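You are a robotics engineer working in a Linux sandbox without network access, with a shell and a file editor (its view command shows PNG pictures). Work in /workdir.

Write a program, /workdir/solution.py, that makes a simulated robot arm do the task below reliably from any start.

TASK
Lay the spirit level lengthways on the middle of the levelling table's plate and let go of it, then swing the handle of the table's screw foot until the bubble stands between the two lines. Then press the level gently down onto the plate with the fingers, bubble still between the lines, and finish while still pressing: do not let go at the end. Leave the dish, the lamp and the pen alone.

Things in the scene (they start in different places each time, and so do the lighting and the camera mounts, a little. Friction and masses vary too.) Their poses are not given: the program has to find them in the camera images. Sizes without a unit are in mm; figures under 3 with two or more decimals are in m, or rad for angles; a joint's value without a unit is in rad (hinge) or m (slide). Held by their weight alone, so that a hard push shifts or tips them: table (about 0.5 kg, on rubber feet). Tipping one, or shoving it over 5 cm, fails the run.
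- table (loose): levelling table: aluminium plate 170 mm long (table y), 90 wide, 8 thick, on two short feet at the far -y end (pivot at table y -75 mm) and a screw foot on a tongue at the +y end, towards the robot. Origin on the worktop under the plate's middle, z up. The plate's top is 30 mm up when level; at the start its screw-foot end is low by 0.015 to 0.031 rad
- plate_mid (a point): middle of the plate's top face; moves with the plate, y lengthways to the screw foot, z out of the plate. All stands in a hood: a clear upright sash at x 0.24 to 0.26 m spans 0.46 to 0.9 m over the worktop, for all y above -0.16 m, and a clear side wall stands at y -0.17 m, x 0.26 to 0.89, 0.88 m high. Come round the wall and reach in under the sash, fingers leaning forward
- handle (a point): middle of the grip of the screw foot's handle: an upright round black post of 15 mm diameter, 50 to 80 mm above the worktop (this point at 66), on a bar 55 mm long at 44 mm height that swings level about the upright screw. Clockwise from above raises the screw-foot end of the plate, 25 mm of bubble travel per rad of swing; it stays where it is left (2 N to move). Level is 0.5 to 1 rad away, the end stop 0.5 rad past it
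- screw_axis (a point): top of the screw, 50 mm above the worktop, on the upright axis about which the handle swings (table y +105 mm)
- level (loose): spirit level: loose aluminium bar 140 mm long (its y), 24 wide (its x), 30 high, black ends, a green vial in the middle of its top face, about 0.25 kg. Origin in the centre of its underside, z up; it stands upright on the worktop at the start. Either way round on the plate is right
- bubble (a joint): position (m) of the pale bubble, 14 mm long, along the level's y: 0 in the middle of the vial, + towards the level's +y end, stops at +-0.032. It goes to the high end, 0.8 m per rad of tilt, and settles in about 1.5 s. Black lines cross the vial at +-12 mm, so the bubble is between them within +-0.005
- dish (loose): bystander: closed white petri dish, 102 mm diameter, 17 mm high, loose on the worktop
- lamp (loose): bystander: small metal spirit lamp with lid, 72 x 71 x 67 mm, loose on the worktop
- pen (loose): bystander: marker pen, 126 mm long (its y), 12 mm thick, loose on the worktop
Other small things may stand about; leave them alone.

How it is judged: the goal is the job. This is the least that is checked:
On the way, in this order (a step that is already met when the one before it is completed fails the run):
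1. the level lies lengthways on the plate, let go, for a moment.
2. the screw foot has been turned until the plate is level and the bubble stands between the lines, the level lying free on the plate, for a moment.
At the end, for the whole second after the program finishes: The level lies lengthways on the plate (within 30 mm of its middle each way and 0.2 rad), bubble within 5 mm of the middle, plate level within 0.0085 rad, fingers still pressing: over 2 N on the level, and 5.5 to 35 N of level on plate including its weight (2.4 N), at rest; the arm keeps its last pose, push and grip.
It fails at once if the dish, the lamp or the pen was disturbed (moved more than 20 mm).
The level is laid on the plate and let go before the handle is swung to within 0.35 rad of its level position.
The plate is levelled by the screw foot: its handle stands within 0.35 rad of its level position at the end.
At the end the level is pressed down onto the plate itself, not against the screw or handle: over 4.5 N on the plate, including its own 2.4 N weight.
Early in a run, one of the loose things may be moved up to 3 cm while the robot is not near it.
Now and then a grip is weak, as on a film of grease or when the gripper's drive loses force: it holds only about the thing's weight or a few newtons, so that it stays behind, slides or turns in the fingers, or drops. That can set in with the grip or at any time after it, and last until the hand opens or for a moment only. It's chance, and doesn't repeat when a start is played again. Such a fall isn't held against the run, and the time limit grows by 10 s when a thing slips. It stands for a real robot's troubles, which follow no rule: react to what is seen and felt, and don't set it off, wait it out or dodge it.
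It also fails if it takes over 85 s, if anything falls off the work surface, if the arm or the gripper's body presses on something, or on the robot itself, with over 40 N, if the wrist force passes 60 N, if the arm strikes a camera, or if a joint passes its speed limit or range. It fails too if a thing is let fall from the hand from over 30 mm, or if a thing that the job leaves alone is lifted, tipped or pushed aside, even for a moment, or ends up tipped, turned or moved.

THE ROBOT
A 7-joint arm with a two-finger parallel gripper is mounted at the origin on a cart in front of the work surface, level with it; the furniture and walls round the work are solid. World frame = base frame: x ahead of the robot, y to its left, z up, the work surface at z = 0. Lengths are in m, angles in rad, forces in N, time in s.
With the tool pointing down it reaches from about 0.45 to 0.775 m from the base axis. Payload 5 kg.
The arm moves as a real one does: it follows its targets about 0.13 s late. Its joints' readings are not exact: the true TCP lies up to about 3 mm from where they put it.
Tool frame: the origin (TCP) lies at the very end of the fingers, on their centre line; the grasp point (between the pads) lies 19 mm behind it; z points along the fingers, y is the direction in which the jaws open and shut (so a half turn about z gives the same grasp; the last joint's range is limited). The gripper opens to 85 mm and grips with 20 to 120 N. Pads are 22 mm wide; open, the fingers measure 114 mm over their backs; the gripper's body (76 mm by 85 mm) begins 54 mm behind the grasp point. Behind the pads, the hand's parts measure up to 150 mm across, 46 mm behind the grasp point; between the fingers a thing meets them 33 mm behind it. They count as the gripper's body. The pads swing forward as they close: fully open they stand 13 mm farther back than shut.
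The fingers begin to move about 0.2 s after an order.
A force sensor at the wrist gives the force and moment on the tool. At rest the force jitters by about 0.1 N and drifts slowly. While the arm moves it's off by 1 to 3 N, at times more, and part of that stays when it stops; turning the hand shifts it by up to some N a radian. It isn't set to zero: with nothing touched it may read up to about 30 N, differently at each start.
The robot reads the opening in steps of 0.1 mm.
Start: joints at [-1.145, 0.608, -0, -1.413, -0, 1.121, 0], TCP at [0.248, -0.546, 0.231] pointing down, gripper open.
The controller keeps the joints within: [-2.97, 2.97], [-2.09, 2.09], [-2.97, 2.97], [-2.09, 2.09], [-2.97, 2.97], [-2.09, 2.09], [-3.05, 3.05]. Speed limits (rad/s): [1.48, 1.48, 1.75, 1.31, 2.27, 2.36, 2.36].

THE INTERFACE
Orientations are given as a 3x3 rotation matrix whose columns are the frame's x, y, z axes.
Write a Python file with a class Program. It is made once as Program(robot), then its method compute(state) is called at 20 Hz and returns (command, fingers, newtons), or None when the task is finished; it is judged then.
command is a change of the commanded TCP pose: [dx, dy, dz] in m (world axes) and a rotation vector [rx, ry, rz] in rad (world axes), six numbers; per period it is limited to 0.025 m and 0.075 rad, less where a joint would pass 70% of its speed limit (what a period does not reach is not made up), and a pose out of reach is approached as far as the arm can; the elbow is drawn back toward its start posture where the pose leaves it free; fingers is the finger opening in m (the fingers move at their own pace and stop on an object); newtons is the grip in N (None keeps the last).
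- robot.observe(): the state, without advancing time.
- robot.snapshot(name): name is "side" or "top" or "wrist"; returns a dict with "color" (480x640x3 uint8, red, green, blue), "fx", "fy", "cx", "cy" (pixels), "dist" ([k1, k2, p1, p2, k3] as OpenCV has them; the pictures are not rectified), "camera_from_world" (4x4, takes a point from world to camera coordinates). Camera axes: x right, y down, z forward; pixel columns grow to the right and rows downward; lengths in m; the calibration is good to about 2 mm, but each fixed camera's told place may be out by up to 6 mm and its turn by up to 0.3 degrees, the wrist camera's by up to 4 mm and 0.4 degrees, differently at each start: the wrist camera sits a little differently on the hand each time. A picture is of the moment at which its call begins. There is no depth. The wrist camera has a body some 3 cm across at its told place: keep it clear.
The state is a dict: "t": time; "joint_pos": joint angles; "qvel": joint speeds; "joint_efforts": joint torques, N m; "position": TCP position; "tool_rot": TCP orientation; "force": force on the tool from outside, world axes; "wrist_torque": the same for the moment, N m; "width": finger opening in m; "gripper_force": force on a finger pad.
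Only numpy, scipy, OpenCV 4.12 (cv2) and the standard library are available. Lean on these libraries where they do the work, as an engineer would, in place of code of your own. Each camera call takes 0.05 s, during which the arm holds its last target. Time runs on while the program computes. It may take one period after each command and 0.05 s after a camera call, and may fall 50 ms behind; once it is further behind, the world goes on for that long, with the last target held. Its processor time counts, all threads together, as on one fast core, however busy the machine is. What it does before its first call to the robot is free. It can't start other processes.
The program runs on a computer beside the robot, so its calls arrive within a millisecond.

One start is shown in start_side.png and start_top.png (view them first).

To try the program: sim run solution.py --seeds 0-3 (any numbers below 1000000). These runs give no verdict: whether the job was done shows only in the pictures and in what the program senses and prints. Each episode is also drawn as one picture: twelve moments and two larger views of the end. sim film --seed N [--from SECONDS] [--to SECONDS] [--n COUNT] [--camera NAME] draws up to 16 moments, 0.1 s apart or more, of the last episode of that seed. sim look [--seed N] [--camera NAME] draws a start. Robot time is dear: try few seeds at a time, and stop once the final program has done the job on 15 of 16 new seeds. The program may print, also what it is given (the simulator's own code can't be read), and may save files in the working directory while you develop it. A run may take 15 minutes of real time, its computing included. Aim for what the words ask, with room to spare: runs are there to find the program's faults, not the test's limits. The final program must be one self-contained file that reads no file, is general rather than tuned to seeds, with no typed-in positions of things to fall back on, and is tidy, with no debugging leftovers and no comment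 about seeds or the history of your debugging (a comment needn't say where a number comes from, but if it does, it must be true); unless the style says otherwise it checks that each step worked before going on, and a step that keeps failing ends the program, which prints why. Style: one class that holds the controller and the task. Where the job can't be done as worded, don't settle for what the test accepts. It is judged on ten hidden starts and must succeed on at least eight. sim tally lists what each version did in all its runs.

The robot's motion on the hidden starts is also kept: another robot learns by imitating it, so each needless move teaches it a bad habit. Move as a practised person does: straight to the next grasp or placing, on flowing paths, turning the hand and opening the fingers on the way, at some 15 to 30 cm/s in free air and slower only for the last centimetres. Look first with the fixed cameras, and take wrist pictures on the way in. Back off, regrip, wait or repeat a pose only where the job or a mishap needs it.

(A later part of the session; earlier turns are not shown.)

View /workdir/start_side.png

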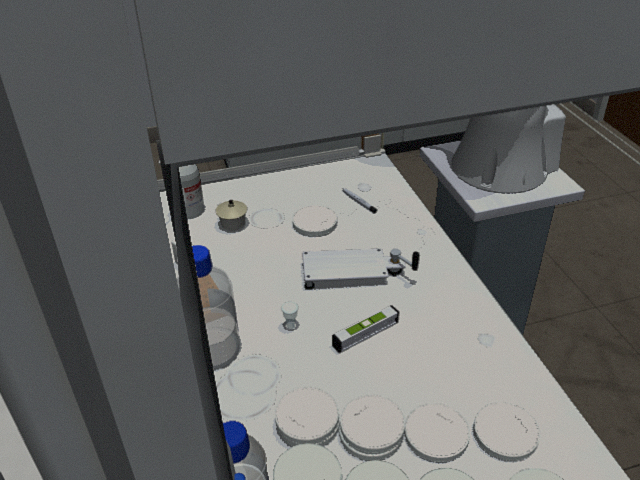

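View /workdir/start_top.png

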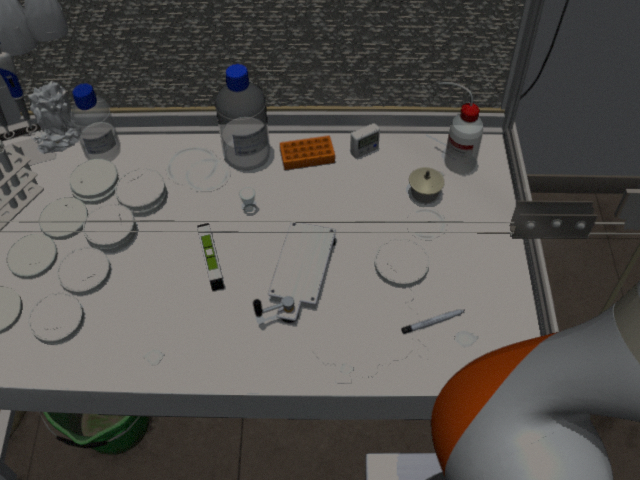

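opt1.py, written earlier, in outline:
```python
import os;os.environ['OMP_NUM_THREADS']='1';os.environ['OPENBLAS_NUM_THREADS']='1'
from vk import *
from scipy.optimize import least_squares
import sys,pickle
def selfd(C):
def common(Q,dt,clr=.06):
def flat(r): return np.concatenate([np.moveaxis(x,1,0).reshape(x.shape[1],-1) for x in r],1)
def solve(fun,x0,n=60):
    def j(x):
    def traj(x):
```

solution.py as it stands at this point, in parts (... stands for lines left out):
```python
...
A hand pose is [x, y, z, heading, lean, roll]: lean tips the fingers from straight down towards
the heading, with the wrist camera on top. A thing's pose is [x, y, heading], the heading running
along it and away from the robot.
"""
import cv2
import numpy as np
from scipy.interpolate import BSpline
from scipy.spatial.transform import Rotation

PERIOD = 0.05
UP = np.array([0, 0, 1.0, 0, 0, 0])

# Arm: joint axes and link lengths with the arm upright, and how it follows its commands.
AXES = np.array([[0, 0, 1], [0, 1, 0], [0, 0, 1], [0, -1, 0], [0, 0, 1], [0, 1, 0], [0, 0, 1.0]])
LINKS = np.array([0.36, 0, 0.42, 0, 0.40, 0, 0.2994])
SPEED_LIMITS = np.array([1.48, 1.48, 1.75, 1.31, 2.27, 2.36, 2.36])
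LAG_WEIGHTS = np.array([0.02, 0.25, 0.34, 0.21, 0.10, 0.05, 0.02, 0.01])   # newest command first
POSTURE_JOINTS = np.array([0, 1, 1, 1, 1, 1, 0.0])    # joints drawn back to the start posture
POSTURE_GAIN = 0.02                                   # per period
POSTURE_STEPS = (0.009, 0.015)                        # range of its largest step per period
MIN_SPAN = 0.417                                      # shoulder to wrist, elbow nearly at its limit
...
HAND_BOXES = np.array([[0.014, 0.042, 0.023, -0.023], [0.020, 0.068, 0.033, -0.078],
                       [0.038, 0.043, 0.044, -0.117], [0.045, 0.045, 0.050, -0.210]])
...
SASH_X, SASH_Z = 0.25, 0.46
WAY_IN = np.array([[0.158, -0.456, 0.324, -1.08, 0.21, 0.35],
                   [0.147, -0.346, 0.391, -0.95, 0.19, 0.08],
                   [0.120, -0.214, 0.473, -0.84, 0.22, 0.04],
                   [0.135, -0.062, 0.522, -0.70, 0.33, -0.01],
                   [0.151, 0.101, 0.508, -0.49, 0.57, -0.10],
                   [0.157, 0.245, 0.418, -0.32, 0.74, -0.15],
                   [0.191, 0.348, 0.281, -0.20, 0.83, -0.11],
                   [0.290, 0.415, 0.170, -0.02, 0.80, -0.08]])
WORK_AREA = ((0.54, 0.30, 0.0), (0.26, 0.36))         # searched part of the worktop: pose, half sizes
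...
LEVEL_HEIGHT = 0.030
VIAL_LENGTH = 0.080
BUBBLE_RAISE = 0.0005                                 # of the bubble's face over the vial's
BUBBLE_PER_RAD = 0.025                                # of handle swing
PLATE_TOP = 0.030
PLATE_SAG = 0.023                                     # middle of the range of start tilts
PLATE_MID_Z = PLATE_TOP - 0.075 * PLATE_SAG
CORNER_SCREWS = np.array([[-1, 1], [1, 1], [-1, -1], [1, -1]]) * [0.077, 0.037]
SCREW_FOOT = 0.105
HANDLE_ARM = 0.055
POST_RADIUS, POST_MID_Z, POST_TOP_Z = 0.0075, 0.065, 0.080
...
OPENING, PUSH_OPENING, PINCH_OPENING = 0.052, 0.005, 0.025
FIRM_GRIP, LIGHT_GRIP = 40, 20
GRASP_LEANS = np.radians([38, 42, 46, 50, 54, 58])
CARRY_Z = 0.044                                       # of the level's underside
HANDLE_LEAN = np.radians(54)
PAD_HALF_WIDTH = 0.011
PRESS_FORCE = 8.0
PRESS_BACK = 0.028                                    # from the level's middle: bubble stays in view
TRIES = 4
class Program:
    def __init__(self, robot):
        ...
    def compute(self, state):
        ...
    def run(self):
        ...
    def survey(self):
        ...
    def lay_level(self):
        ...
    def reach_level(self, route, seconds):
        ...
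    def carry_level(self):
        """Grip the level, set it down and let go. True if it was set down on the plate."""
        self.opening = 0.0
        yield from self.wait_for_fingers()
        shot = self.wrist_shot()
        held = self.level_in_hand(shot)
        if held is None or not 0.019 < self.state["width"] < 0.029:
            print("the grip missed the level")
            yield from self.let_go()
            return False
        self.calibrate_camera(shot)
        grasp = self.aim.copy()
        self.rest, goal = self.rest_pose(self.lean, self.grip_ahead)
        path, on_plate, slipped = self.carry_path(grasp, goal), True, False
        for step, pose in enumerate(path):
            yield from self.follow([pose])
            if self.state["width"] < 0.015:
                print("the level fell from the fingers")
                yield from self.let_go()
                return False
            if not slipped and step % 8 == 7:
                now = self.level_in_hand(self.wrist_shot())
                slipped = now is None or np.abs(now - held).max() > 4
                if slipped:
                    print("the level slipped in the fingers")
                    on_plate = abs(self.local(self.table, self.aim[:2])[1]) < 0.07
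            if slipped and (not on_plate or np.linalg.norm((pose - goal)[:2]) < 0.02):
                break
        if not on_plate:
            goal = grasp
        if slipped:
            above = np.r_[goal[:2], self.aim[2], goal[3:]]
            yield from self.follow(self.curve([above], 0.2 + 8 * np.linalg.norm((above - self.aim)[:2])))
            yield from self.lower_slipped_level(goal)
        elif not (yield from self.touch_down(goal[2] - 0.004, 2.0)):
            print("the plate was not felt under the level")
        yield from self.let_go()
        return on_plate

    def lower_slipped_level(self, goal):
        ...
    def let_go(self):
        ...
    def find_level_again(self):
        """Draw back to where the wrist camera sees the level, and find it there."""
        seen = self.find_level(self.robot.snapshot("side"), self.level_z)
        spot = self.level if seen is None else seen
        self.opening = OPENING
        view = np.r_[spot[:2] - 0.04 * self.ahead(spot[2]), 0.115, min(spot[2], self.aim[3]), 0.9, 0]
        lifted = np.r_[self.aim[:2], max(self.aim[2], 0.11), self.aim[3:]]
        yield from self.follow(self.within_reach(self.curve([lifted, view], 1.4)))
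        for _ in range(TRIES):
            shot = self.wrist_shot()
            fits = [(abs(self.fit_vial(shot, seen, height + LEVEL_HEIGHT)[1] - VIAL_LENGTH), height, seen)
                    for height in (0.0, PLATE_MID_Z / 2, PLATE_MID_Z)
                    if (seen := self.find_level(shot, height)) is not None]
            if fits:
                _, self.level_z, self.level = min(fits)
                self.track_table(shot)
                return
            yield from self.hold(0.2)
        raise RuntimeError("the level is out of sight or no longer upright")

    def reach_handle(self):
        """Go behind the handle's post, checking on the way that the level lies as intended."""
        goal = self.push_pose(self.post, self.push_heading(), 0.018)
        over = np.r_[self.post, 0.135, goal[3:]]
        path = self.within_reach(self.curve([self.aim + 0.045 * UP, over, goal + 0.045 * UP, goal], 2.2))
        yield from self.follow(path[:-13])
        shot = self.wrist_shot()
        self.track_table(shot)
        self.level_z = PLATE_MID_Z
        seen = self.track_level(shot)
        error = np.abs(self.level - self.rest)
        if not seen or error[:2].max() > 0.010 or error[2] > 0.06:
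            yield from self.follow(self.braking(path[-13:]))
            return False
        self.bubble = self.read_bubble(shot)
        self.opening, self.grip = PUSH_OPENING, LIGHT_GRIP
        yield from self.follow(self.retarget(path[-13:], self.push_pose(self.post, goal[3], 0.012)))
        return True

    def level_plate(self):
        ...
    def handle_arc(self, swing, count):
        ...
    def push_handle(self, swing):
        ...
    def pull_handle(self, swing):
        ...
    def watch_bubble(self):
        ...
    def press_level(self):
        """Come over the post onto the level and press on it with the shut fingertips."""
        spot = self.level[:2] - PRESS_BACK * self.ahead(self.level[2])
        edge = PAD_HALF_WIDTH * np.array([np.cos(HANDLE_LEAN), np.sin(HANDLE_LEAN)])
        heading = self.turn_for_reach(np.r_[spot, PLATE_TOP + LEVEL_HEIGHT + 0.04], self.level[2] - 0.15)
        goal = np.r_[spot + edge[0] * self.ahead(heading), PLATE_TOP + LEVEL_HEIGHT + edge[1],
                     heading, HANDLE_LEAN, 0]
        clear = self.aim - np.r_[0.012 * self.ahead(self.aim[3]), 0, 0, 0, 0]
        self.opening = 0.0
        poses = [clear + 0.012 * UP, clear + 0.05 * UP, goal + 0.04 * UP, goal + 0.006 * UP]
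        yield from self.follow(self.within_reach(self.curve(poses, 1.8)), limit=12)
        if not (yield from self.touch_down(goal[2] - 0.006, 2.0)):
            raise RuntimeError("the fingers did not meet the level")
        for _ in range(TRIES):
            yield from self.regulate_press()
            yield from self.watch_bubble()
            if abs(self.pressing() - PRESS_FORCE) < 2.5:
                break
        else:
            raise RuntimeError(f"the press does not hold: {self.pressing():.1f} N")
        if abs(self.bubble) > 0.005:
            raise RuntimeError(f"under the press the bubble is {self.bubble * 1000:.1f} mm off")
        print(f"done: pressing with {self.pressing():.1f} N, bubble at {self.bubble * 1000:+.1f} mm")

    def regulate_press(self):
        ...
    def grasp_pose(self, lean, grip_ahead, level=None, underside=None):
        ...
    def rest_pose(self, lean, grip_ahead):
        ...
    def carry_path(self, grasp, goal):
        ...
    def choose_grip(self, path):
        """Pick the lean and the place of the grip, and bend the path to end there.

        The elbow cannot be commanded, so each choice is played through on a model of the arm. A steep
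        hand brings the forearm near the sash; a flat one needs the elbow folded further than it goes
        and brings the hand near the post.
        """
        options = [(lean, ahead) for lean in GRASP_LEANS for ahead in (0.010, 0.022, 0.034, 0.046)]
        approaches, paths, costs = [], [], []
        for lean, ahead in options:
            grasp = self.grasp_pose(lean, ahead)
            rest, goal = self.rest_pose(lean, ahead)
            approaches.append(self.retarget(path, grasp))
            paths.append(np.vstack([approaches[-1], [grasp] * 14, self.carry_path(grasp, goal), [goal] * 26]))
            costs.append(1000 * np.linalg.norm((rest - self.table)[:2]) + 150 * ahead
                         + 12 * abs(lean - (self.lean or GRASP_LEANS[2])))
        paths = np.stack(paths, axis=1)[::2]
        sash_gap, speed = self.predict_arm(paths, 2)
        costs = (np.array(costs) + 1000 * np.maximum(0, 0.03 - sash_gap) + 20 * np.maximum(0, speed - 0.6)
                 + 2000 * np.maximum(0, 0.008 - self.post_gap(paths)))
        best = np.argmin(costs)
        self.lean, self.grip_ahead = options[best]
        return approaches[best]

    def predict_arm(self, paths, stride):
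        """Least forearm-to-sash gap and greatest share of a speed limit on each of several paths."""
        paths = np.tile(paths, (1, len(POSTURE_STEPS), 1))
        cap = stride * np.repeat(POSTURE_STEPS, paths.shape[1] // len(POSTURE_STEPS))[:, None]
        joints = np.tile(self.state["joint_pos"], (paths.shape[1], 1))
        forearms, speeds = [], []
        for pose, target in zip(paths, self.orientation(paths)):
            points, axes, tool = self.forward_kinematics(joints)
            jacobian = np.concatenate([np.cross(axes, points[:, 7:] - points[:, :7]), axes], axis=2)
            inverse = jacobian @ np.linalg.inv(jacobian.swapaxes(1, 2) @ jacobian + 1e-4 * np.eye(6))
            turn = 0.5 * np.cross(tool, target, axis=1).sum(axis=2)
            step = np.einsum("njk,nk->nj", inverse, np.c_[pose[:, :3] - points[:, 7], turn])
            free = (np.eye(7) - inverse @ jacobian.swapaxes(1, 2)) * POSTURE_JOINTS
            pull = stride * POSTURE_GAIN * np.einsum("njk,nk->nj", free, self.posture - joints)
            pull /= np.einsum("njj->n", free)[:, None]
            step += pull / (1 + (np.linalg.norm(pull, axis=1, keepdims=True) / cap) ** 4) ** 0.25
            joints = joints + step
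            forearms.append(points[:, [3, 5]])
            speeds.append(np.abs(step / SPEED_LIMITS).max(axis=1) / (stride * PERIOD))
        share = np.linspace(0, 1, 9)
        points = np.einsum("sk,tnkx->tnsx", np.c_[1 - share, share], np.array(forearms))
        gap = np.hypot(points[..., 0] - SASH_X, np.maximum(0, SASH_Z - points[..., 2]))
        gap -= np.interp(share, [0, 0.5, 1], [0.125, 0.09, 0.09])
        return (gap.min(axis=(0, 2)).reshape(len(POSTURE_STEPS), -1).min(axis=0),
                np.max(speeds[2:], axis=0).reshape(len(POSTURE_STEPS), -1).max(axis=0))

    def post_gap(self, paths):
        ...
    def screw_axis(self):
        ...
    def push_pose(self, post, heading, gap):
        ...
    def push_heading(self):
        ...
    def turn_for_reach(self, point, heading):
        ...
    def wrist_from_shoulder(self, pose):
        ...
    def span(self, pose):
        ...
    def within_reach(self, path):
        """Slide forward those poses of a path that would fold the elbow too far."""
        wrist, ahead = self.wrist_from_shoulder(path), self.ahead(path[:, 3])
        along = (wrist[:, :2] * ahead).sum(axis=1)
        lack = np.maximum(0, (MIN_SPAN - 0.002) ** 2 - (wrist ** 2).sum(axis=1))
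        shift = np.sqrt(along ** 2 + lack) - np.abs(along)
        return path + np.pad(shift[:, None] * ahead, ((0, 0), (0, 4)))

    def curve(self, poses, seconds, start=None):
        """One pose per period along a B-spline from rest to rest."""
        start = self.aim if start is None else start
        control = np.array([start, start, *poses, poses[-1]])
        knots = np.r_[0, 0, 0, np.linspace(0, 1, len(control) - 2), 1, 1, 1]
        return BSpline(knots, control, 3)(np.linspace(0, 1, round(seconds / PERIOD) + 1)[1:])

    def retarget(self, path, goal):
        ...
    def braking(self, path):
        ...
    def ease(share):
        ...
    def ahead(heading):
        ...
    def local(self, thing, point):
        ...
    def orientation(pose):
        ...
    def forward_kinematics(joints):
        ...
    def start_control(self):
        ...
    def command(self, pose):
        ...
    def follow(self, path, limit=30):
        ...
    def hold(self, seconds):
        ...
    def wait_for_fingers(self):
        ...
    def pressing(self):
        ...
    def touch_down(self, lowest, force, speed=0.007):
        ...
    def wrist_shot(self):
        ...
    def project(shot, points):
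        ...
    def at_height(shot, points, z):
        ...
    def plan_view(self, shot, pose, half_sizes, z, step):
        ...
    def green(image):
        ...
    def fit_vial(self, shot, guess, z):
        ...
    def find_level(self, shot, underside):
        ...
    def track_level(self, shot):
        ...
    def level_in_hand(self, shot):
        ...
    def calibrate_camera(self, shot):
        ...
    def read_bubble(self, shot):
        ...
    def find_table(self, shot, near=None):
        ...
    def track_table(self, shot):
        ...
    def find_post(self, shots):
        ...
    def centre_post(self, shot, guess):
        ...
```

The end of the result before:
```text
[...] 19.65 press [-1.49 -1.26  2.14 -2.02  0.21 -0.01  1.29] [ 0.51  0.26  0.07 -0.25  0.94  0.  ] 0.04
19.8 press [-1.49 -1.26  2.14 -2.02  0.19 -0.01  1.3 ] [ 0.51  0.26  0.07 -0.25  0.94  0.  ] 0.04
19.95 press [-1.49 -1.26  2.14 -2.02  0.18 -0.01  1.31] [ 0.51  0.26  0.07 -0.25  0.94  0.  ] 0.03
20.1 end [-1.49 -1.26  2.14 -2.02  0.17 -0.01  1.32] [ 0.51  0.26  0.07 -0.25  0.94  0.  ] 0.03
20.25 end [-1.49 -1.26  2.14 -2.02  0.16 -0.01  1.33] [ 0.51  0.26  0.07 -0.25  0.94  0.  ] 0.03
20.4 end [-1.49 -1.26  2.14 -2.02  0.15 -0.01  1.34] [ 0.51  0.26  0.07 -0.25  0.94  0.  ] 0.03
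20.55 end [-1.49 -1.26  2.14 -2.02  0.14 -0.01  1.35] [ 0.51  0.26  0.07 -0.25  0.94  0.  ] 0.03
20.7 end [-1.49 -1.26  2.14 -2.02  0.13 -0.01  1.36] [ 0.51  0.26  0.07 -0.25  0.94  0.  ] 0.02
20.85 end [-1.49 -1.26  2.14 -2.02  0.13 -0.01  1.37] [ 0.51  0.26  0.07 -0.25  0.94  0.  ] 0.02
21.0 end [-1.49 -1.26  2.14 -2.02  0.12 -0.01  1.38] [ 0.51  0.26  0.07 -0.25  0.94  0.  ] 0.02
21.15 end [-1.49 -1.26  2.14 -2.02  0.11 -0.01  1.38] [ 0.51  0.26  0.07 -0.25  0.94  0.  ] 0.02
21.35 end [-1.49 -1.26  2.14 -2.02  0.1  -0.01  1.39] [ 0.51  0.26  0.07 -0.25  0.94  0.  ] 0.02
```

```bash
cd /workdir; python3 - <<'E'
s=open('solution.py').read()
def rep(a,b):
    global s
    assert s.count(a)==1,a
    s=s.replace(a,b)
rep('''        over = np.r_[self.post, 0.135, goal[3:]]
        path = self.within_reach(self.curve([self.aim + 0.045 * UP, over, goal + 0.045 * UP, goal], 2.2))
''','''        left = 0.03 * self.ahead(goal[3] + np.pi / 2)
        lifted = np.r_[self.aim[:2], self.aim[2] + 0.045, 0.65 * self.aim[3:] + 0.35 * goal[3:]]
        over = np.r_[0.7 * self.post + 0.3 * self.aim[:2] + left, 0.122, goal[3:]]
        path = self.paced(self.curve([lifted, over, goal + 0.055 * UP, goal], 2.1))
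''')
rep("self.follow(self.within_reach(self.curve([lifted, view], 1.4)))","self.follow(self.paced(self.curve([lifted, view], 1.4)))")
rep("self.follow(self.within_reach(self.curve(poses, 1.8)), limit=12)","self.follow(self.paced(self.curve(poses, 1.8)), limit=12)")
rep("self.carry_path(grasp, goal), True, False","self.paced(self.carry_path(grasp, goal)), True, False")
rep("np.maximum(0, speed - 0.6)","np.maximum(0, speed[2:].max(axis=0) - 0.6)")
rep('''"""Least forearm-to-sash gap and greatest share of a speed limit on each of several paths."""''','''"""For each of several paths: the least forearm-to-sash gap, and the share of a joint's speed
        limit that each step needs."""''')
rep("np.max(speeds[2:], axis=0).reshape(len(POSTURE_STEPS), -1).max(axis=0))","np.reshape(speeds, (len(speeds), len(POSTURE_STEPS), -1)).max(axis=1))")
rep('''    def curve(self''','''    def paced(self, path):
        """The path brought within reach, and slowed where it would whirl the wrist's joints."""
        path = self.within_reach(path)
        speed = self.predict_arm(path[:, None], 1)[1][:, 0]
        periods = gaussian_filter1d(maximum_filter1d(np.clip(speed / 0.5, 1, 4), 5), 2)
        due = np.cumsum(periods)
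        times = np.linspace(due[0], due[-1], round(due[-1]))
        return np.column_stack([np.interp(times, due, column) for column in path.T])

    def curve(self''')
rep("from scipy.spatial","from scipy.ndimage import gaussian_filter1d, maximum_filter1d\nfrom scipy.spatial")
open('solution.py','w').write(s)
E
python3 mock.py 200; python3 mock.py 200 w
```

```text
-cpu         [-107.  -90.  -72.  -65.  -59.  -57.  -55.  -53.] 13 [0.52 0.45 0.28] [0.48 0.24 0.04]
-shift       [-8. -4. -3. -0. -0. -0.  0.  0.] 131 [0.5  0.44 0.19] [0.47 0.24 0.05]
-speed_carry [-501. -464. -423. -361. -301. -239. -167. -114.] 105 [0.5  0.46 0.03] [ 0.5   0.26 -0.22]
-speed_end   [-52. -50. -47. -43. -37. -31. -23. -12.] 138 [0.5  0.45 0.2 ] [ 0.54  0.29 -0.08]
-speed_in    [-477. -477. -477. -477. -477. -477. -477. -477.] 8 [0.48 0.46 0.11] [ 0.53  0.29 -0.15]
-speed_out   [-508. -507. -507. -504. -500. -486. -400. -348.] 185 [0.47 0.44 0.13] [ 0.49  0.26 -0.23]
-speed_press [-424. -414. -401. -375. -350. -323. -258. -197.] 61 [0.48 0.45 0.23] [0.52 0.26 0.06]
-speed_push  [-148. -135. -128. -121. -114. -105.  -87.  -75.] 70 [0.48 0.45 0.11] [ 0.54  0.28 -0.13]
f            [10. 10. 10. 10. 10. 10. 46. 46.] 1 [0.49 0.46 0.05] [ 0.54  0.26 -0.14]
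lean         [38. 38. 38. 42. 42. 46. 46. 54.] 2 [0.47 0.43 0.28] [ 0.47  0.27 -0.04]
lev_in       [ 0.  2.  2.  7.  7.  7. 10. 10.] 39 [0.49 0.44 0.05] [ 0.49  0.27 -0.01]
lev_out      [2. 3. 3. 8. 8. 8. 9. 9.] 39 [0.49 0.44 0.05] [ 0.49  0.27 -0.01]
lev_plate    [11. 11. 11. 11. 12. 12. 13. 14.] 95 [0.5  0.46 0.08] [ 0.49  0.26 -0.12]
lev_post     [22. 26. 36. 41. 48. 56. 67. 77.] 103 [0.48 0.43 0.06] [ 0.53  0.29 -0.25]
lev_push     [22. 24. 26. 30. 33. 37. 49. 56.] 59 [0.5  0.45 0.04] [ 0.49  0.25 -0.23]
lim_carry    [  8.  10.  11.  15.  22.  44. 155. 286.] 89 [0.5  0.45 0.26] [0.46 0.27 0.03]
lim_end      [ 54.  55.  56.  59.  61.  67. 167. 251.] 156 [0.46 0.42 0.03] [ 0.47  0.25 -0.03]
lim_in       [65. 65. 65. 65. 65. 65. 65. 65.] 53 [0.45 0.45 0.12] [ 0.54  0.25 -0.06]
lim_out      [  7.   8.   9.  14.  22.  43.  94. 274.] 79 [0.53 0.42 0.32] [ 0.46  0.24 -0.25]
lim_press    [ 41.  44.  46.  49.  52.  58. 126. 239.] 98 [0.53 0.45 0.03] [ 0.48  0.24 -0.17]
lim_push     [ 73.  78.  81.  87.  94. 111. 150. 288.] 184 [0.45 0.44 0.31] [ 0.52  0.28 -0.21]
plate        [ 7.  7.  7.  7.  7.  7.  9. 12.] 64 [0.53 0.44 0.02] [ 0.49  0.29 -0.26]
post_carry   [12. 13. 17. 20. 25. 31. 48. 63.] 149 [0.46 0.43 0.08] [ 0.52  0.27 -0.22]
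post_end     [ 7.  9.  9. 10. 13. 14. 17. 23.] 11 [0.46 0.44 0.21] [0.46 0.25 0.03]
post_in      [12. 14. 17. 22. 30. 44. 75. 96.] 103 [0.48 0.43 0.06] [ 0.53  0.29 -0.25]
post_out     [10. 10. 10. 11. 11. 11. 11. 11.] 131 [0.5  0.44 0.19] [0.47 0.24 0.05]
post_press   [5. 5. 5. 5. 5. 5. 5. 5.] 170 [0.52 0.46 0.3 ] [0.54 0.25 0.05]
sash_carry   [ 28.  41.  49.  55.  70.  91. 105. 130.] 54 [0.47 0.44 0.03] [ 0.51  0.24 -0.13]
sash_end     [52. 52. 52. 54. 57. 61. 75. 80.] 82 [0.53 0.45 0.08] [0.54 0.26 0.04]
sash_in      [36. 36. 39. 44. 53. 54. 54. 54.] 125 [0.52 0.44 0.14] [ 0.48  0.25 -0.02]
sash_out     [28. 40. 48. 65. 75. 82. 89. 93.] 103 [0.48 0.43 0.06] [ 0.53  0.29 -0.25]
sash_press   [34. 35. 36. 40. 46. 55. 66. 72.] 82 [0.53 0.45 0.08] [0.54 0.26 0.04]
sash_push    [ 90. 101. 105. 109. 113. 122. 135. 136.] 165 [0.49 0.44 0.27] [ 0.54  0.29 -0.25]
t            [21. 21. 21. 21. 21. 22. 22. 23.] 119 [0.53 0.45 0.29] [ 0.47  0.28 -0.28]
-cpu         [-109.  -83.  -74.  -64.  -61.  -59.  -55.  -54.] 179 [0.55 0.44 0.34] [ 0.47  0.28 -0.24]
-shift       [-20. -20.  -7.  -1.  -0.  -0.   0.   0.] 199 [0.53 0.46 0.03] [0.47 0.27 0.06]
-speed_carry [-702. -457. -422. -370. -309. -240. -163. -120.] 87 [0.5  0.45 0.06] [ 0.47  0.26 -0.22]
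-speed_end   [-57. -49. -47. -42. -37. -31. -21.  -7.] 70 [0.48 0.45 0.11] [ 0.57  0.28 -0.13]
-speed_in    [-483. -477. -477. -477. -477. -477. -477. -477.] 10 [0.55 0.4  0.29] [ 0.47  0.27 -0.24]
-speed_out   [-516. -509. -508. -503. -499. -486. -404. -314.] 193 [0.49 0.43 0.25] [ 0.44  0.25 -0.1 ]
-speed_press [-465. -425. -403. -371. -352. -315. -259. -197.] 75 [0.47 0.43 0.23] [ 0.55  0.28 -0.03]
-speed_push  [-149. -133. -129. -123. -116. -105.  -88.  -76.] 71 [0.47 0.44 0.27] [ 0.52  0.28 -0.27]
f            [10. 10. 10. 10. 10. 10. 34. 46.] 0 [0.5  0.43 0.01] [0.46 0.25 0.03]
lean         [38. 38. 38. 38. 42. 46. 46. 58.] 2 [0.5  0.44 0.28] [ 0.47  0.27 -0.04]
lev_in       [-2.  0.  2.  7.  7.  7. 10. 10.] 198 [0.53 0.48 0.03] [0.51 0.28 0.03]
lev_out      [-1. -1.  3.  8.  8.  8.  9.  9.] 0 [0.5  0.43 0.01] [0.46 0.25 0.03]
lev_plate    [ 1. 10. 11. 11. 12. 12. 13. 14.] 0 [0.5  0.43 0.01] [0.46 0.25 0.03]
lev_post     [14. 24. 34. 40. 46. 57. 68. 97.] 165 [0.49 0.44 0.27] [ 0.57  0.28 -0.25]
lev_push     [23. 24. 26. 30. 33. 36. 50. 61.] 66 [0.5  0.46 0.03] [0.51 0.27 0.01]
lim_carry    [  7.   8.  11.  13.  22.  49. 167. 298.] 131 [0.5  0.44 0.19] [0.45 0.23 0.05]
lim_end      [ 54.  54.  56.  59.  62.  68. 179. 302.] 193 [0.49 0.43 0.25] [ 0.44  0.25 -0.1 ]
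lim_in       [58. 64. 65. 65. 65. 65. 65. 65.] 36 [0.49 0.42 0.31] [ 0.49  0.28 -0.11]
lim_out      [  7.   8.   9.  12.  21.  44. 102. 304.] 79 [0.51 0.44 0.32] [ 0.46  0.24 -0.25]
lim_press    [ 33.  45.  46.  48.  52.  59. 126. 288.] 195 [0.45 0.42 0.27] [ 0.47  0.25 -0.23]
lim_push     [ 69.  73.  80.  86.  94. 109. 149. 373.] 195 [0.45 0.42 0.27] [ 0.47  0.25 -0.23]
plate        [ 7.  7.  7.  7.  7.  7.  9. 15.] 98 [0.56 0.46 0.03] [ 0.48  0.24 -0.17]
post_carry   [-2. 10. 14. 18. 23. 30. 44. 66.] 165 [0.49 0.44 0.27] [ 0.57  0.28 -0.25]
post_end     [ 6.  7.  9. 11. 13. 14. 18. 23.] 0 [0.5  0.43 0.01] [0.46 0.25 0.03]
post_in      [ -0.   9.  15.  19.  30.  44.  80. 106.] 165 [0.49 0.44 0.27] [ 0.57  0.28 -0.25]
post_out     [10. 10. 10. 11. 11. 11. 11. 11.] 19 [0.46 0.45 0.1 ] [ 0.47  0.26 -0.04]
post_press   [5. 5. 5. 5. 5. 5. 5. 5.] 92 [0.5  0.42 0.12] [0.52 0.24 0.01]
sash_carry   [ 24.  28.  40.  51.  65.  88. 104. 131.] 37 [0.54 0.46 0.02] [ 0.52  0.26 -0.13]
sash_end     [39. 47. 52. 54. 56. 63. 75. 88.] 170 [0.52 0.46 0.3 ] [0.57 0.26 0.05]
sash_in      [32. 36. 39. 44. 53. 54. 54. 54.] 125 [0.54 0.42 0.14] [ 0.48  0.25 -0.02]
sash_out     [32. 35. 43. 58. 73. 81. 90. 97.] 49 [0.48 0.44 0.14] [ 0.54  0.28 -0.29]
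sash_press   [23. 31. 33. 39. 44. 55. 66. 79.] 170 [0.52 0.46 0.3 ] [0.57 0.26 0.05]
sash_push    [ 85.  86.  99. 107. 113. 121. 135. 136.] 165 [0.49 0.44 0.27] [ 0.57  0.28 -0.25]
t            [21. 21. 21. 21. 21. 22. 22. 23.] 64 [0.51 0.42 0.02] [ 0.49  0.29 -0.26]
```

```bash
cd /workdir; cat > wrap.txt <<'E'


import pickle, time
np.set_printoptions(precision=4, suppress=True, linewidth=200)
Base = Program
class Program(Base):
    def __init__(s, robot):
        s.log=[]; s.pics=[]; s.phase='start'; s.key=None
        super().__init__(robot)
    def note(s,*a): print(f"{s.state['t']:.2f}",*a)
    def compute(s, st):
        if s.key is None: s.key=int(abs(st['force'][0])*1e6)
        c=super().compute(st)
        s.log.append((st,s.aim.copy(),s.phase,s.sent[0].copy(),s.free_force.copy()))
        if c is None:
            s.phase='final'; sh=s.wrist_shot(); side=s.robot.snapshot('side')
            s.note('final side table',s.find_table(side,s.table),'first',s.side0,'level',s.find_level(side,PLATE_MID_Z))
            pickle.dump((s.log,s.pics),open(f'data/run_{s.key}.pkl','wb')); print('KEY',s.key)
        return c
    def survey(s):
        s.side0=None
        super().survey(); s.note('survey',s.level,s.table,s.post)
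    def find_table(s,shot,near=None):
        r=super().find_table(shot,near)
        if s.side0 is None: s.side0=r
        if r is None: s.note('no table')
        return r
    def wrist_shot(s):
        sh=super().wrist_shot(); s.pics.append({**sh,'st':s.state,'phase':s.phase,'level':s.level,'z':s.level_z}); return sh
    def track_table(s,sh):
        super().track_table(sh); s.note('table',s.table,'post',s.post,'level',s.level)
    def track_level(s,sh):
        r=super().track_level(sh)
        if not r: s.note('no level')
        return r
    def choose_grip(s,p):
        r=super().choose_grip(p); s.note('grip',round(np.degrees(s.lean)),s.grip_ahead); return r
    def calibrate_camera(s,sh):
        super().calibrate_camera(sh); s.note('cam shift',round(s.camera_shift,4))
    def read_bubble(s,sh):
        r=super().read_bubble(sh); s.note('bubble %.2f'%(r*1e3),s.level,'rel',s.local(s.table,s.level[:2]),round(s.level[2]-s.table[2],3)); return r
    def level_in_hand(s,sh):
        r=super().level_in_hand(sh); s.hand=getattr(s,'hand',[])+[None if r is None else tuple(int(x) for x in r)]; return r
    def let_go(s):
        s.note('in hand',s.hand); s.hand=[]; s.phase='let_go'; yield from super().let_go()
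def _phase(name):
    def f(s,*a,**k):
        s.phase=name
        return (yield from getattr(Base,name)(s,*a,**k))
    setattr(Program,name,f)
for _n in 'reach_level carry_level find_level_again reach_handle push_handle pull_handle watch_bubble press_level regulate_press touch_down'.split(): _phase(_n)
E
cat > go.sh <<'E'
#!/bin/bash
cat solution.py wrap.txt $2 > dev.py
sim run dev.py --seeds $1 > last.txt
awk '/^seed [0-9]+: /{s=$2; sub(":","",s)} /KEY/{print "mv data/run_"$2".pkl data/r"s".pkl"}' last.txt | sh
grep -v KEY last.txt
E
chmod +x go.sh; cat > an.py <<'E'
from opt1 import *
import cv2,itertools
for seed in sys.argv[1].split(','):
    L,Ps=pickle.load(open(f'data/r{seed}.pkl','rb'));Q=np.array([l[0]['joint_pos'] for l in L]);c=hood(vsph(Q)).min(-1)
    t=np.array([l[0]['t'] for l in L]);F=np.array([l[0]['force'] for l in L]);V=np.array([l[0]['qvel'] for l in L])
    print('seed',seed,'stalls',[(round(t[i],2),round(d,2)) for i,d in enumerate(np.diff(t)) if d>.11])
    for ph,g in itertools.groupby(range(len(L)),lambda i:L[i][2]):
        g=list(g);a=g[0];dF=F[g]-F[a]
        print('  %-16s t %5.2f sash %4.0f lim %.3f speed %.2f dF'%(ph,t[a],c[g][10 if a==0 else 0:].min()*1e3,(LIM-abs(Q[g])).min(),(abs(V[g])/VM).max()),dF.min(0).round(1),dF.max(0).round(1))
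    if len(sys.argv)>2:
        for i,l in enumerate(L):
            if float(sys.argv[2])<=t[i]<=float(sys.argv[3]):print(round(t[i],2),l[2],l[0]['joint_pos'],(l[0]['position']*1e3).round(1),((l[1][:3]-l[0]['position'])*1e3).round(1),l[0]['force'].round(1),l[4].round(1),round(l[0]['width']*1e3,1),round(l[0]['gripper_force']))
    ims=[cv2.putText(cv2.resize(p['color'][...,::-1],(480,360)),'%s %.1f'%(p['phase'],p['st']['t']),(5,20),0,.6,(0,255,255),2) for p in Ps];ims+=[ims[0]*0]*(-len(ims)%4)
    cv2.imwrite(f'pics/w_{seed}.png',np.vstack([np.hstack(ims[i:i+4]) for i in range(0,len(ims),4)]))
E
./go.sh 0-3; python3 an.py 0,1,2,3
```

```text
seed 0: ran (26.22 s, 0.07 s of it while the program computed)
  peaks (forces smoothed over 0.04 s; joint_speed as a share of its limit): {'wrist_N': 10.37, 'joint_speed': 0.46}
  printed:
    0.00 survey [0.5256 0.4474 0.1889] [ 0.5133  0.2569 -0.266 ] [0.3864 0.3332]
    0.00 grip 46 0.01
    5.97 table [ 0.5078  0.2535 -0.2574] post [0.3854 0.3316] level [0.5266 0.457  0.1984]
    5.97 grip 46 0.01
    8.77 cam shift -0.0018
    12.27 in hand [(85, 96), (85, 96), (85, 96), (85, 96), (85, 96), (85, 96), (85, 96)]
    14.07 table [ 0.508   0.2549 -0.2529] post [0.3865 0.3323] level [0.529  0.4565 0.2025]
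    14.07 bubble 22.45 [ 0.5066  0.2554 -0.2617] rel [-0.0014  0.0002] -0.009
    17.67 bubble 5.53 [ 0.5149  0.2496 -0.2482] rel [ 0.0081 -0.0034] 0.005
    17.92 bubble 5.16 [ 0.5153  0.2496 -0.2536] rel [ 0.0084 -0.0033] -0.001
    19.62 bubble 2.47 [ 0.5163  0.2482 -0.2464] rel [ 0.0097 -0.0043] 0.006
    19.87 bubble 1.97 [ 0.5163  0.2482 -0.2464] rel [ 0.0097 -0.0043] 0.006
    20.12 bubble 1.97 [ 0.5163  0.2482 -0.2464] rel [ 0.0097 -0.0043] 0.006
    24.77 no level
    stopped at 24.8 s: the vial is hidden
    24.77 final side table [ 0.5171  0.2546 -0.2361] first [ 0.5108  0.2625 -0.2636] level [ 0.5198  0.2553 -0.2758]
seed 1: ran (26.37 s, 0.07 s of it while the program computed)
  peaks (forces smoothed over 0.04 s; joint_speed as a share of its limit): {'wrist_N': 8.38, 'joint_speed': 0.47}
  printed:
    0.00 survey [0.4811 0.4553 0.1896] [0.4975 0.2889 0.0342] [0.3731 0.3368]
    0.00 grip 46 0.01
    5.97 table [0.4991 0.2902 0.0421] post [0.3708 0.3365] level [0.4706 0.4367 0.1983]
    5.97 grip 46 0.01
    8.77 cam shift 0.0022
    12.17 in hand [(86, 98), (86, 98), (86, 98), (86, 98), (86, 98), (86, 98), (86, 98)]
    14.62 table [0.4987 0.2874 0.045 ] post [0.3713 0.3338] level [0.4719 0.4371 0.1971]
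    14.62 bubble 16.23 [0.499  0.2872 0.0374] rel [ 0.0003 -0.0003] -0.008
    17.77 bubble 3.59 [0.5031 0.2851 0.0527] rel [ 0.0043 -0.0025] 0.008
    18.02 bubble 3.09 [0.503  0.2852 0.0549] rel [ 0.0042 -0.0025] 0.01
    18.27 bubble 3.34 [0.503  0.2851 0.0523] rel [ 0.0042 -0.0025] 0.007
    19.82 bubble 1.86 [0.5045 0.2834 0.073 ] rel [ 0.0056 -0.0043] 0.028
    20.07 bubble 1.36 [0.5044 0.2834 0.0698] rel [ 0.0055 -0.0043] 0.025
    20.32 bubble 1.37 [0.5043 0.2835 0.0705] rel [ 0.0054 -0.0042] 0.025
    24.92 no level
    stopped at 24.9 s: the vial is hidden
    24.92 final side table [0.5023 0.2802 0.0727] first [0.4992 0.2846 0.0303] level [0.5063 0.2805 0.0318]
seed 2: ran (25.87 s, 0.07 s of it while the program computed)
  peaks (forces smoothed over 0.04 s; joint_speed as a share of its limit): {'wrist_N': 8.28, 'joint_speed': 0.46}
  printed:
    0.00 survey [0.5174 0.4344 0.0987] [ 0.4904  0.2622 -0.2434] [0.3709 0.3396]
    0.00 grip 46 0.01
    5.97 table [ 0.4875  0.2812 -0.2395] post [0.3684 0.3587] level [0.5033 0.4254 0.0949]
    5.97 grip 46 0.01
    8.77 cam shift -0.0008
    12.27 in hand [(87, 96), (87, 96), (87, 96), (87, 96), (87, 96), (87, 96), (87, 96)]
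    14.12 table [ 0.4866  0.2823 -0.2393] post [0.3694 0.3594] level [0.5053 0.4266 0.0927]
    14.12 bubble 19.80 [ 0.4847  0.2812 -0.2513] rel [-0.0017 -0.0016] -0.012
    17.52 bubble 3.36 [ 0.4881  0.2799 -0.2455] rel [ 0.002  -0.0021] -0.006
    17.77 bubble 2.98 [ 0.4881  0.2798 -0.2438] rel [ 0.002  -0.0021] -0.004
    19.32 bubble 1.49 [ 0.4893  0.2782 -0.2323] rel [ 0.0036 -0.0034] 0.007
    19.57 bubble 1.00 [ 0.4892  0.2781 -0.2377] rel [ 0.0035 -0.0035] 0.002
    19.82 bubble 1.24 [ 0.4894  0.2781 -0.2328] rel [ 0.0037 -0.0034] 0.007
    24.42 no level
    stopped at 24.4 s: the vial is hidden
    24.42 final side table [ 0.5027  0.2897 -0.1976] first [ 0.4925  0.2685 -0.2419] level [ 0.5057  0.2901 -0.2658]
seed 3: ran (25.17 s, 0.07 s of it while the program computed)
  peaks (forces smoothed over 0.04 s; joint_speed as a share of its limit): {'wrist_N': 8.67, 'joint_speed': 0.47}
  printed:
    0.00 survey [0.4842 0.4366 0.2579] [ 0.4664  0.2477 -0.081 ] [0.3483 0.3095]
    0.00 grip 38 0.034
    5.97 table [ 0.4667  0.2508 -0.0765] post [0.3504 0.3139] level [0.463  0.4395 0.2592]
    5.97 grip 38 0.034
    8.78 cam shift -0.0007
    the level slipped in the fingers
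    11.88 in hand [(143, 92), (143, 92), (143, 92), (143, 92), (144, 64)]
    14.28 table [ 0.4672  0.2508 -0.0736] post [0.35  0.314] level [0.4639 0.4398 0.2613]
    14.28 bubble 13.25 [ 0.4669  0.2495 -0.0844] rel [-0.0002 -0.0014] -0.011
    17.18 bubble 2.54 [ 0.469   0.2486 -0.0799] rel [ 0.002  -0.0021] -0.006
    17.43 bubble 2.30 [ 0.4692  0.2484 -0.0777] rel [ 0.0022 -0.0023] -0.004
    18.93 bubble 1.09 [ 0.4694  0.2486 -0.083 ] rel [ 0.0024 -0.0021] -0.009
    19.18 bubble 0.84 [ 0.469   0.2486 -0.0782] rel [ 0.002  -0.0021] -0.005
    23.73 no level
    stopped at 23.7 s: the vial is hidden
    23.73 final side table [ 0.4648  0.2451 -0.0596] first [ 0.4643  0.2468 -0.0801] level [ 0.4664  0.2442 -0.1182]
seed 0 drawn, picture: /workdir/pics/film_26_0.png
seed 1 drawn, picture: /workdir/pics/film_26_1.png
seed 2 drawn, picture: /workdir/pics/film_26_2.png
seed 3 drawn, picture: /workdir/pics/film_26_3.png
4 run
seed 0 stalls [(np.float64(0.0), np.float64(0.22))]
  reach_level      t  0.00 sash   53 lim 0.065 speed 0.46 dF [-6.9 -4.2 -5.5] [1.1 1.2 0.8]
  carry_level      t  8.27 sash   92 lim 0.100 speed 0.22 dF [-1.4 -7.7 -3. ] [2.1 1.9 2.5]
  touch_down       t 11.47 sash  106 lim 0.100 speed 0.02 dF [-0.5 -0.   0. ] [0.4 0.4 3.2]
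  let_go           t 12.27 sash  107 lim 0.104 speed 0.01 dF [ 0.  -0.1 -2.7] [1.4 0.1 0. ]
  reach_handle     t 12.62 sash   86 lim 0.082 speed 0.44 dF [-0.2 -1.1 -1.1] [1.2 0.8 0.6]
  push_handle      t 14.77 sash  123 lim 0.096 speed 0.11 dF [-4.3 -0.5 -0.4] [0.1 3.4 1.9]
  watch_bubble     t 17.07 sash  119 lim 0.151 speed 0.06 dF [-0.3 -0.1 -0.3] [0.1 0.2 0.1]
  push_handle      t 17.92 sash  111 lim 0.139 speed 0.07 dF [-0.3 -1.2 -0.9] [0.6 0.5 0. ]
  watch_bubble     t 19.02 sash  109 lim 0.139 speed 0.06 dF [-0.3 -0.4  0. ] [0.1 0.  0.4]
  press_level      t 20.12 sash   47 lim 0.092 speed 0.28 dF [ 0.  -3.7 -1.2] [3.5 0.  0.8]
  touch_down       t 21.97 sash   59 lim 0.113 speed 0.06 dF [-1.7 -0.2 -0.2] [0.4 0.4 7.9]
  regulate_press   t 23.37 sash   66 lim 0.123 speed 0.03 dF [ 0.  -0.6 -8.6] [3.1 0.  0. ]
  watch_bubble     t 24.17 sash   66 lim 0.123 speed 0.02 dF [-0.2 -0.1  0. ] [0.  0.2 0.4]
seed 1 stalls [(np.float64(0.0), np.float64(0.22))]
  reach_level      t  0.00 sash   53 lim 0.065 speed 0.46 dF [-3.1 -1.  -0.9] [1.3 6.4 3.7]
  carry_level      t  8.27 sash  103 lim 0.015 speed 0.17 dF [-3.8 -0.7 -2.8] [0.7 1.7 2.7]
  touch_down       t 11.47 sash  121 lim 0.015 speed 0.03 dF [-1.  -0.1  0. ] [0.  0.3 3.4]
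  let_go           t 12.17 sash  125 lim 0.018 speed 0.02 dF [ 0.  -0.3 -5.5] [2. 0. 0.]
  reach_handle     t 12.57 sash   88 lim 0.018 speed 0.46 dF [-1.  -0.6 -1.2] [0.7 1.5 0.9]
  push_handle      t 15.32 sash  135 lim 0.099 speed 0.10 dF [-4.4 -0.8  0. ] [0.3 2.6 2.5]
  watch_bubble     t 17.17 sash  133 lim 0.148 speed 0.08 dF [-0.1 -0.2  0. ] [0.2 0.2 0.8]
  push_handle      t 18.27 sash  129 lim 0.143 speed 0.07 dF [-0.2 -0.1 -0.5] [0.6 0.7 0.2]
  watch_bubble     t 19.22 sash  125 lim 0.145 speed 0.08 dF [-0.1 -0.  -0.1] [0.2 0.3 0.2]
  press_level      t 20.32 sash   58 lim 0.058 speed 0.33 dF [ 0.  -4.1 -1.5] [3.5 0.  0.8]
  touch_down       t 22.17 sash   65 lim 0.066 speed 0.05 dF [-1.  -0.4  0. ] [0.  0.3 3.6]
  regulate_press   t 23.52 sash   70 lim 0.075 speed 0.03 dF [-0.4 -0.2 -5.5] [2.  0.3 0.3]
  watch_bubble     t 24.32 sash   69 lim 0.075 speed 0.03 dF [-0.  0.  0.] [0.2 0.4 0.5]
seed 2 stalls [(np.float64(0.0), np.float64(0.22))]
  reach_level      t  0.00 sash   53 lim 0.065 speed 0.46 dF [-2.5 -1.2 -1.6] [1.7 3.1 1.9]
  carry_level      t  8.27 sash  106 lim 0.109 speed 0.16 dF [-4.8 -7.5 -2.9] [1.1 1.  3.1]
  touch_down       t 11.47 sash  122 lim 0.109 speed 0.04 dF [-1.4  0.   0. ] [0.3 0.6 8.2]
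  let_go           t 12.27 sash  119 lim 0.112 speed 0.04 dF [ 0.  -0.3 -9.1] [2.8 0.  0. ]
  reach_handle     t 12.67 sash   92 lim 0.073 speed 0.36 dF [-0.8 -0.7 -0.6] [1.1 0.9 0.9]
  push_handle      t 14.82 sash  135 lim 0.089 speed 0.10 dF [-3.5 -0.1  0. ] [0.7 4.  2.4]
  watch_bubble     t 16.92 sash  134 lim 0.129 speed 0.04 dF [-0.4 -0.1 -0.5] [0.1 0.3 0. ]
  push_handle      t 17.77 sash  134 lim 0.120 speed 0.07 dF [ 0.  -0.1 -0.1] [0.8 2.4 0.5]
  watch_bubble     t 18.72 sash  134 lim 0.120 speed 0.07 dF [-0.2 -0.1 -0. ] [0.1 0.1 0.3]
  press_level      t 19.82 sash   70 lim 0.086 speed 0.27 dF [-0.2 -4.6 -0.9] [2.6 0.  1. ]
  touch_down       t 21.67 sash   82 lim 0.128 speed 0.07 dF [-0.7 -0.4 -0.1] [0.4 0.2 3.3]
  regulate_press   t 23.02 sash   81 lim 0.137 speed 0.05 dF [-0.1 -0.8 -5.4] [2.1 0.  0. ]
  watch_bubble     t 23.82 sash   80 lim 0.137 speed 0.04 dF [-0.2 -0.   0. ] [0.  0.2 0.4]
seed 3 stalls [(np.float64(0.0), np.float64(0.22))]
  reach_level      t  0.00 sash   46 lim 0.065 speed 0.46 dF [-2.6 -1.8 -1.5] [1.4 1.3 0.7]
  carry_level      t  8.28 sash   64 lim 0.018 speed 0.23 dF [-2.7 -1.9 -2.9] [1.2 1.2 2.9]
  touch_down       t 11.22 sash   69 lim 0.008 speed 0.06 dF [-0.1 -0.3 -0.6] [0.4 0.6 0.2]
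  let_go           t 11.88 sash   77 lim 0.013 speed 0.01 dF [-0.1 -0.2  0. ] [0.2 0.5 1.2]
  reach_handle     t 12.28 sash   75 lim 0.009 speed 0.47 dF [-0.7 -1.  -1. ] [1.2 0.8 0.9]
  push_handle      t 14.97 sash  136 lim 0.077 speed 0.10 dF [-3.  -0.4 -0.3] [0.9 3.4 1.9]
  watch_bubble     t 16.57 sash  136 lim 0.102 speed 0.06 dF [-0.1 -0.3 -0.2] [0.1 0.1 0.1]
  push_handle      t 17.43 sash  135 lim 0.097 speed 0.08 dF [ 0.  -0.4 -0.5] [0.7 1.6 0. ]
  watch_bubble     t 18.32 sash  135 lim 0.098 speed 0.07 dF [-0.2 -0.4 -0.3] [0.1 0.  0. ]
  press_level      t 19.18 sash   69 lim 0.043 speed 0.31 dF [ 0.  -3.4 -1. ] [3.4 0.2 0.8]
  touch_down       t 21.02 sash   81 lim 0.059 speed 0.05 dF [-1.1 -0.3  0. ] [0.2 0.2 5.6]
  regulate_press   t 22.38 sash   83 lim 0.068 speed 0.04 dF [ 0.  -1.2 -6.8] [2.5 0.  0. ]
  watch_bubble     t 23.12 sash   81 lim 0.068 speed 0.03 dF [-0.2 -0.  -0.1] [0.1 0.3 0.4]
```

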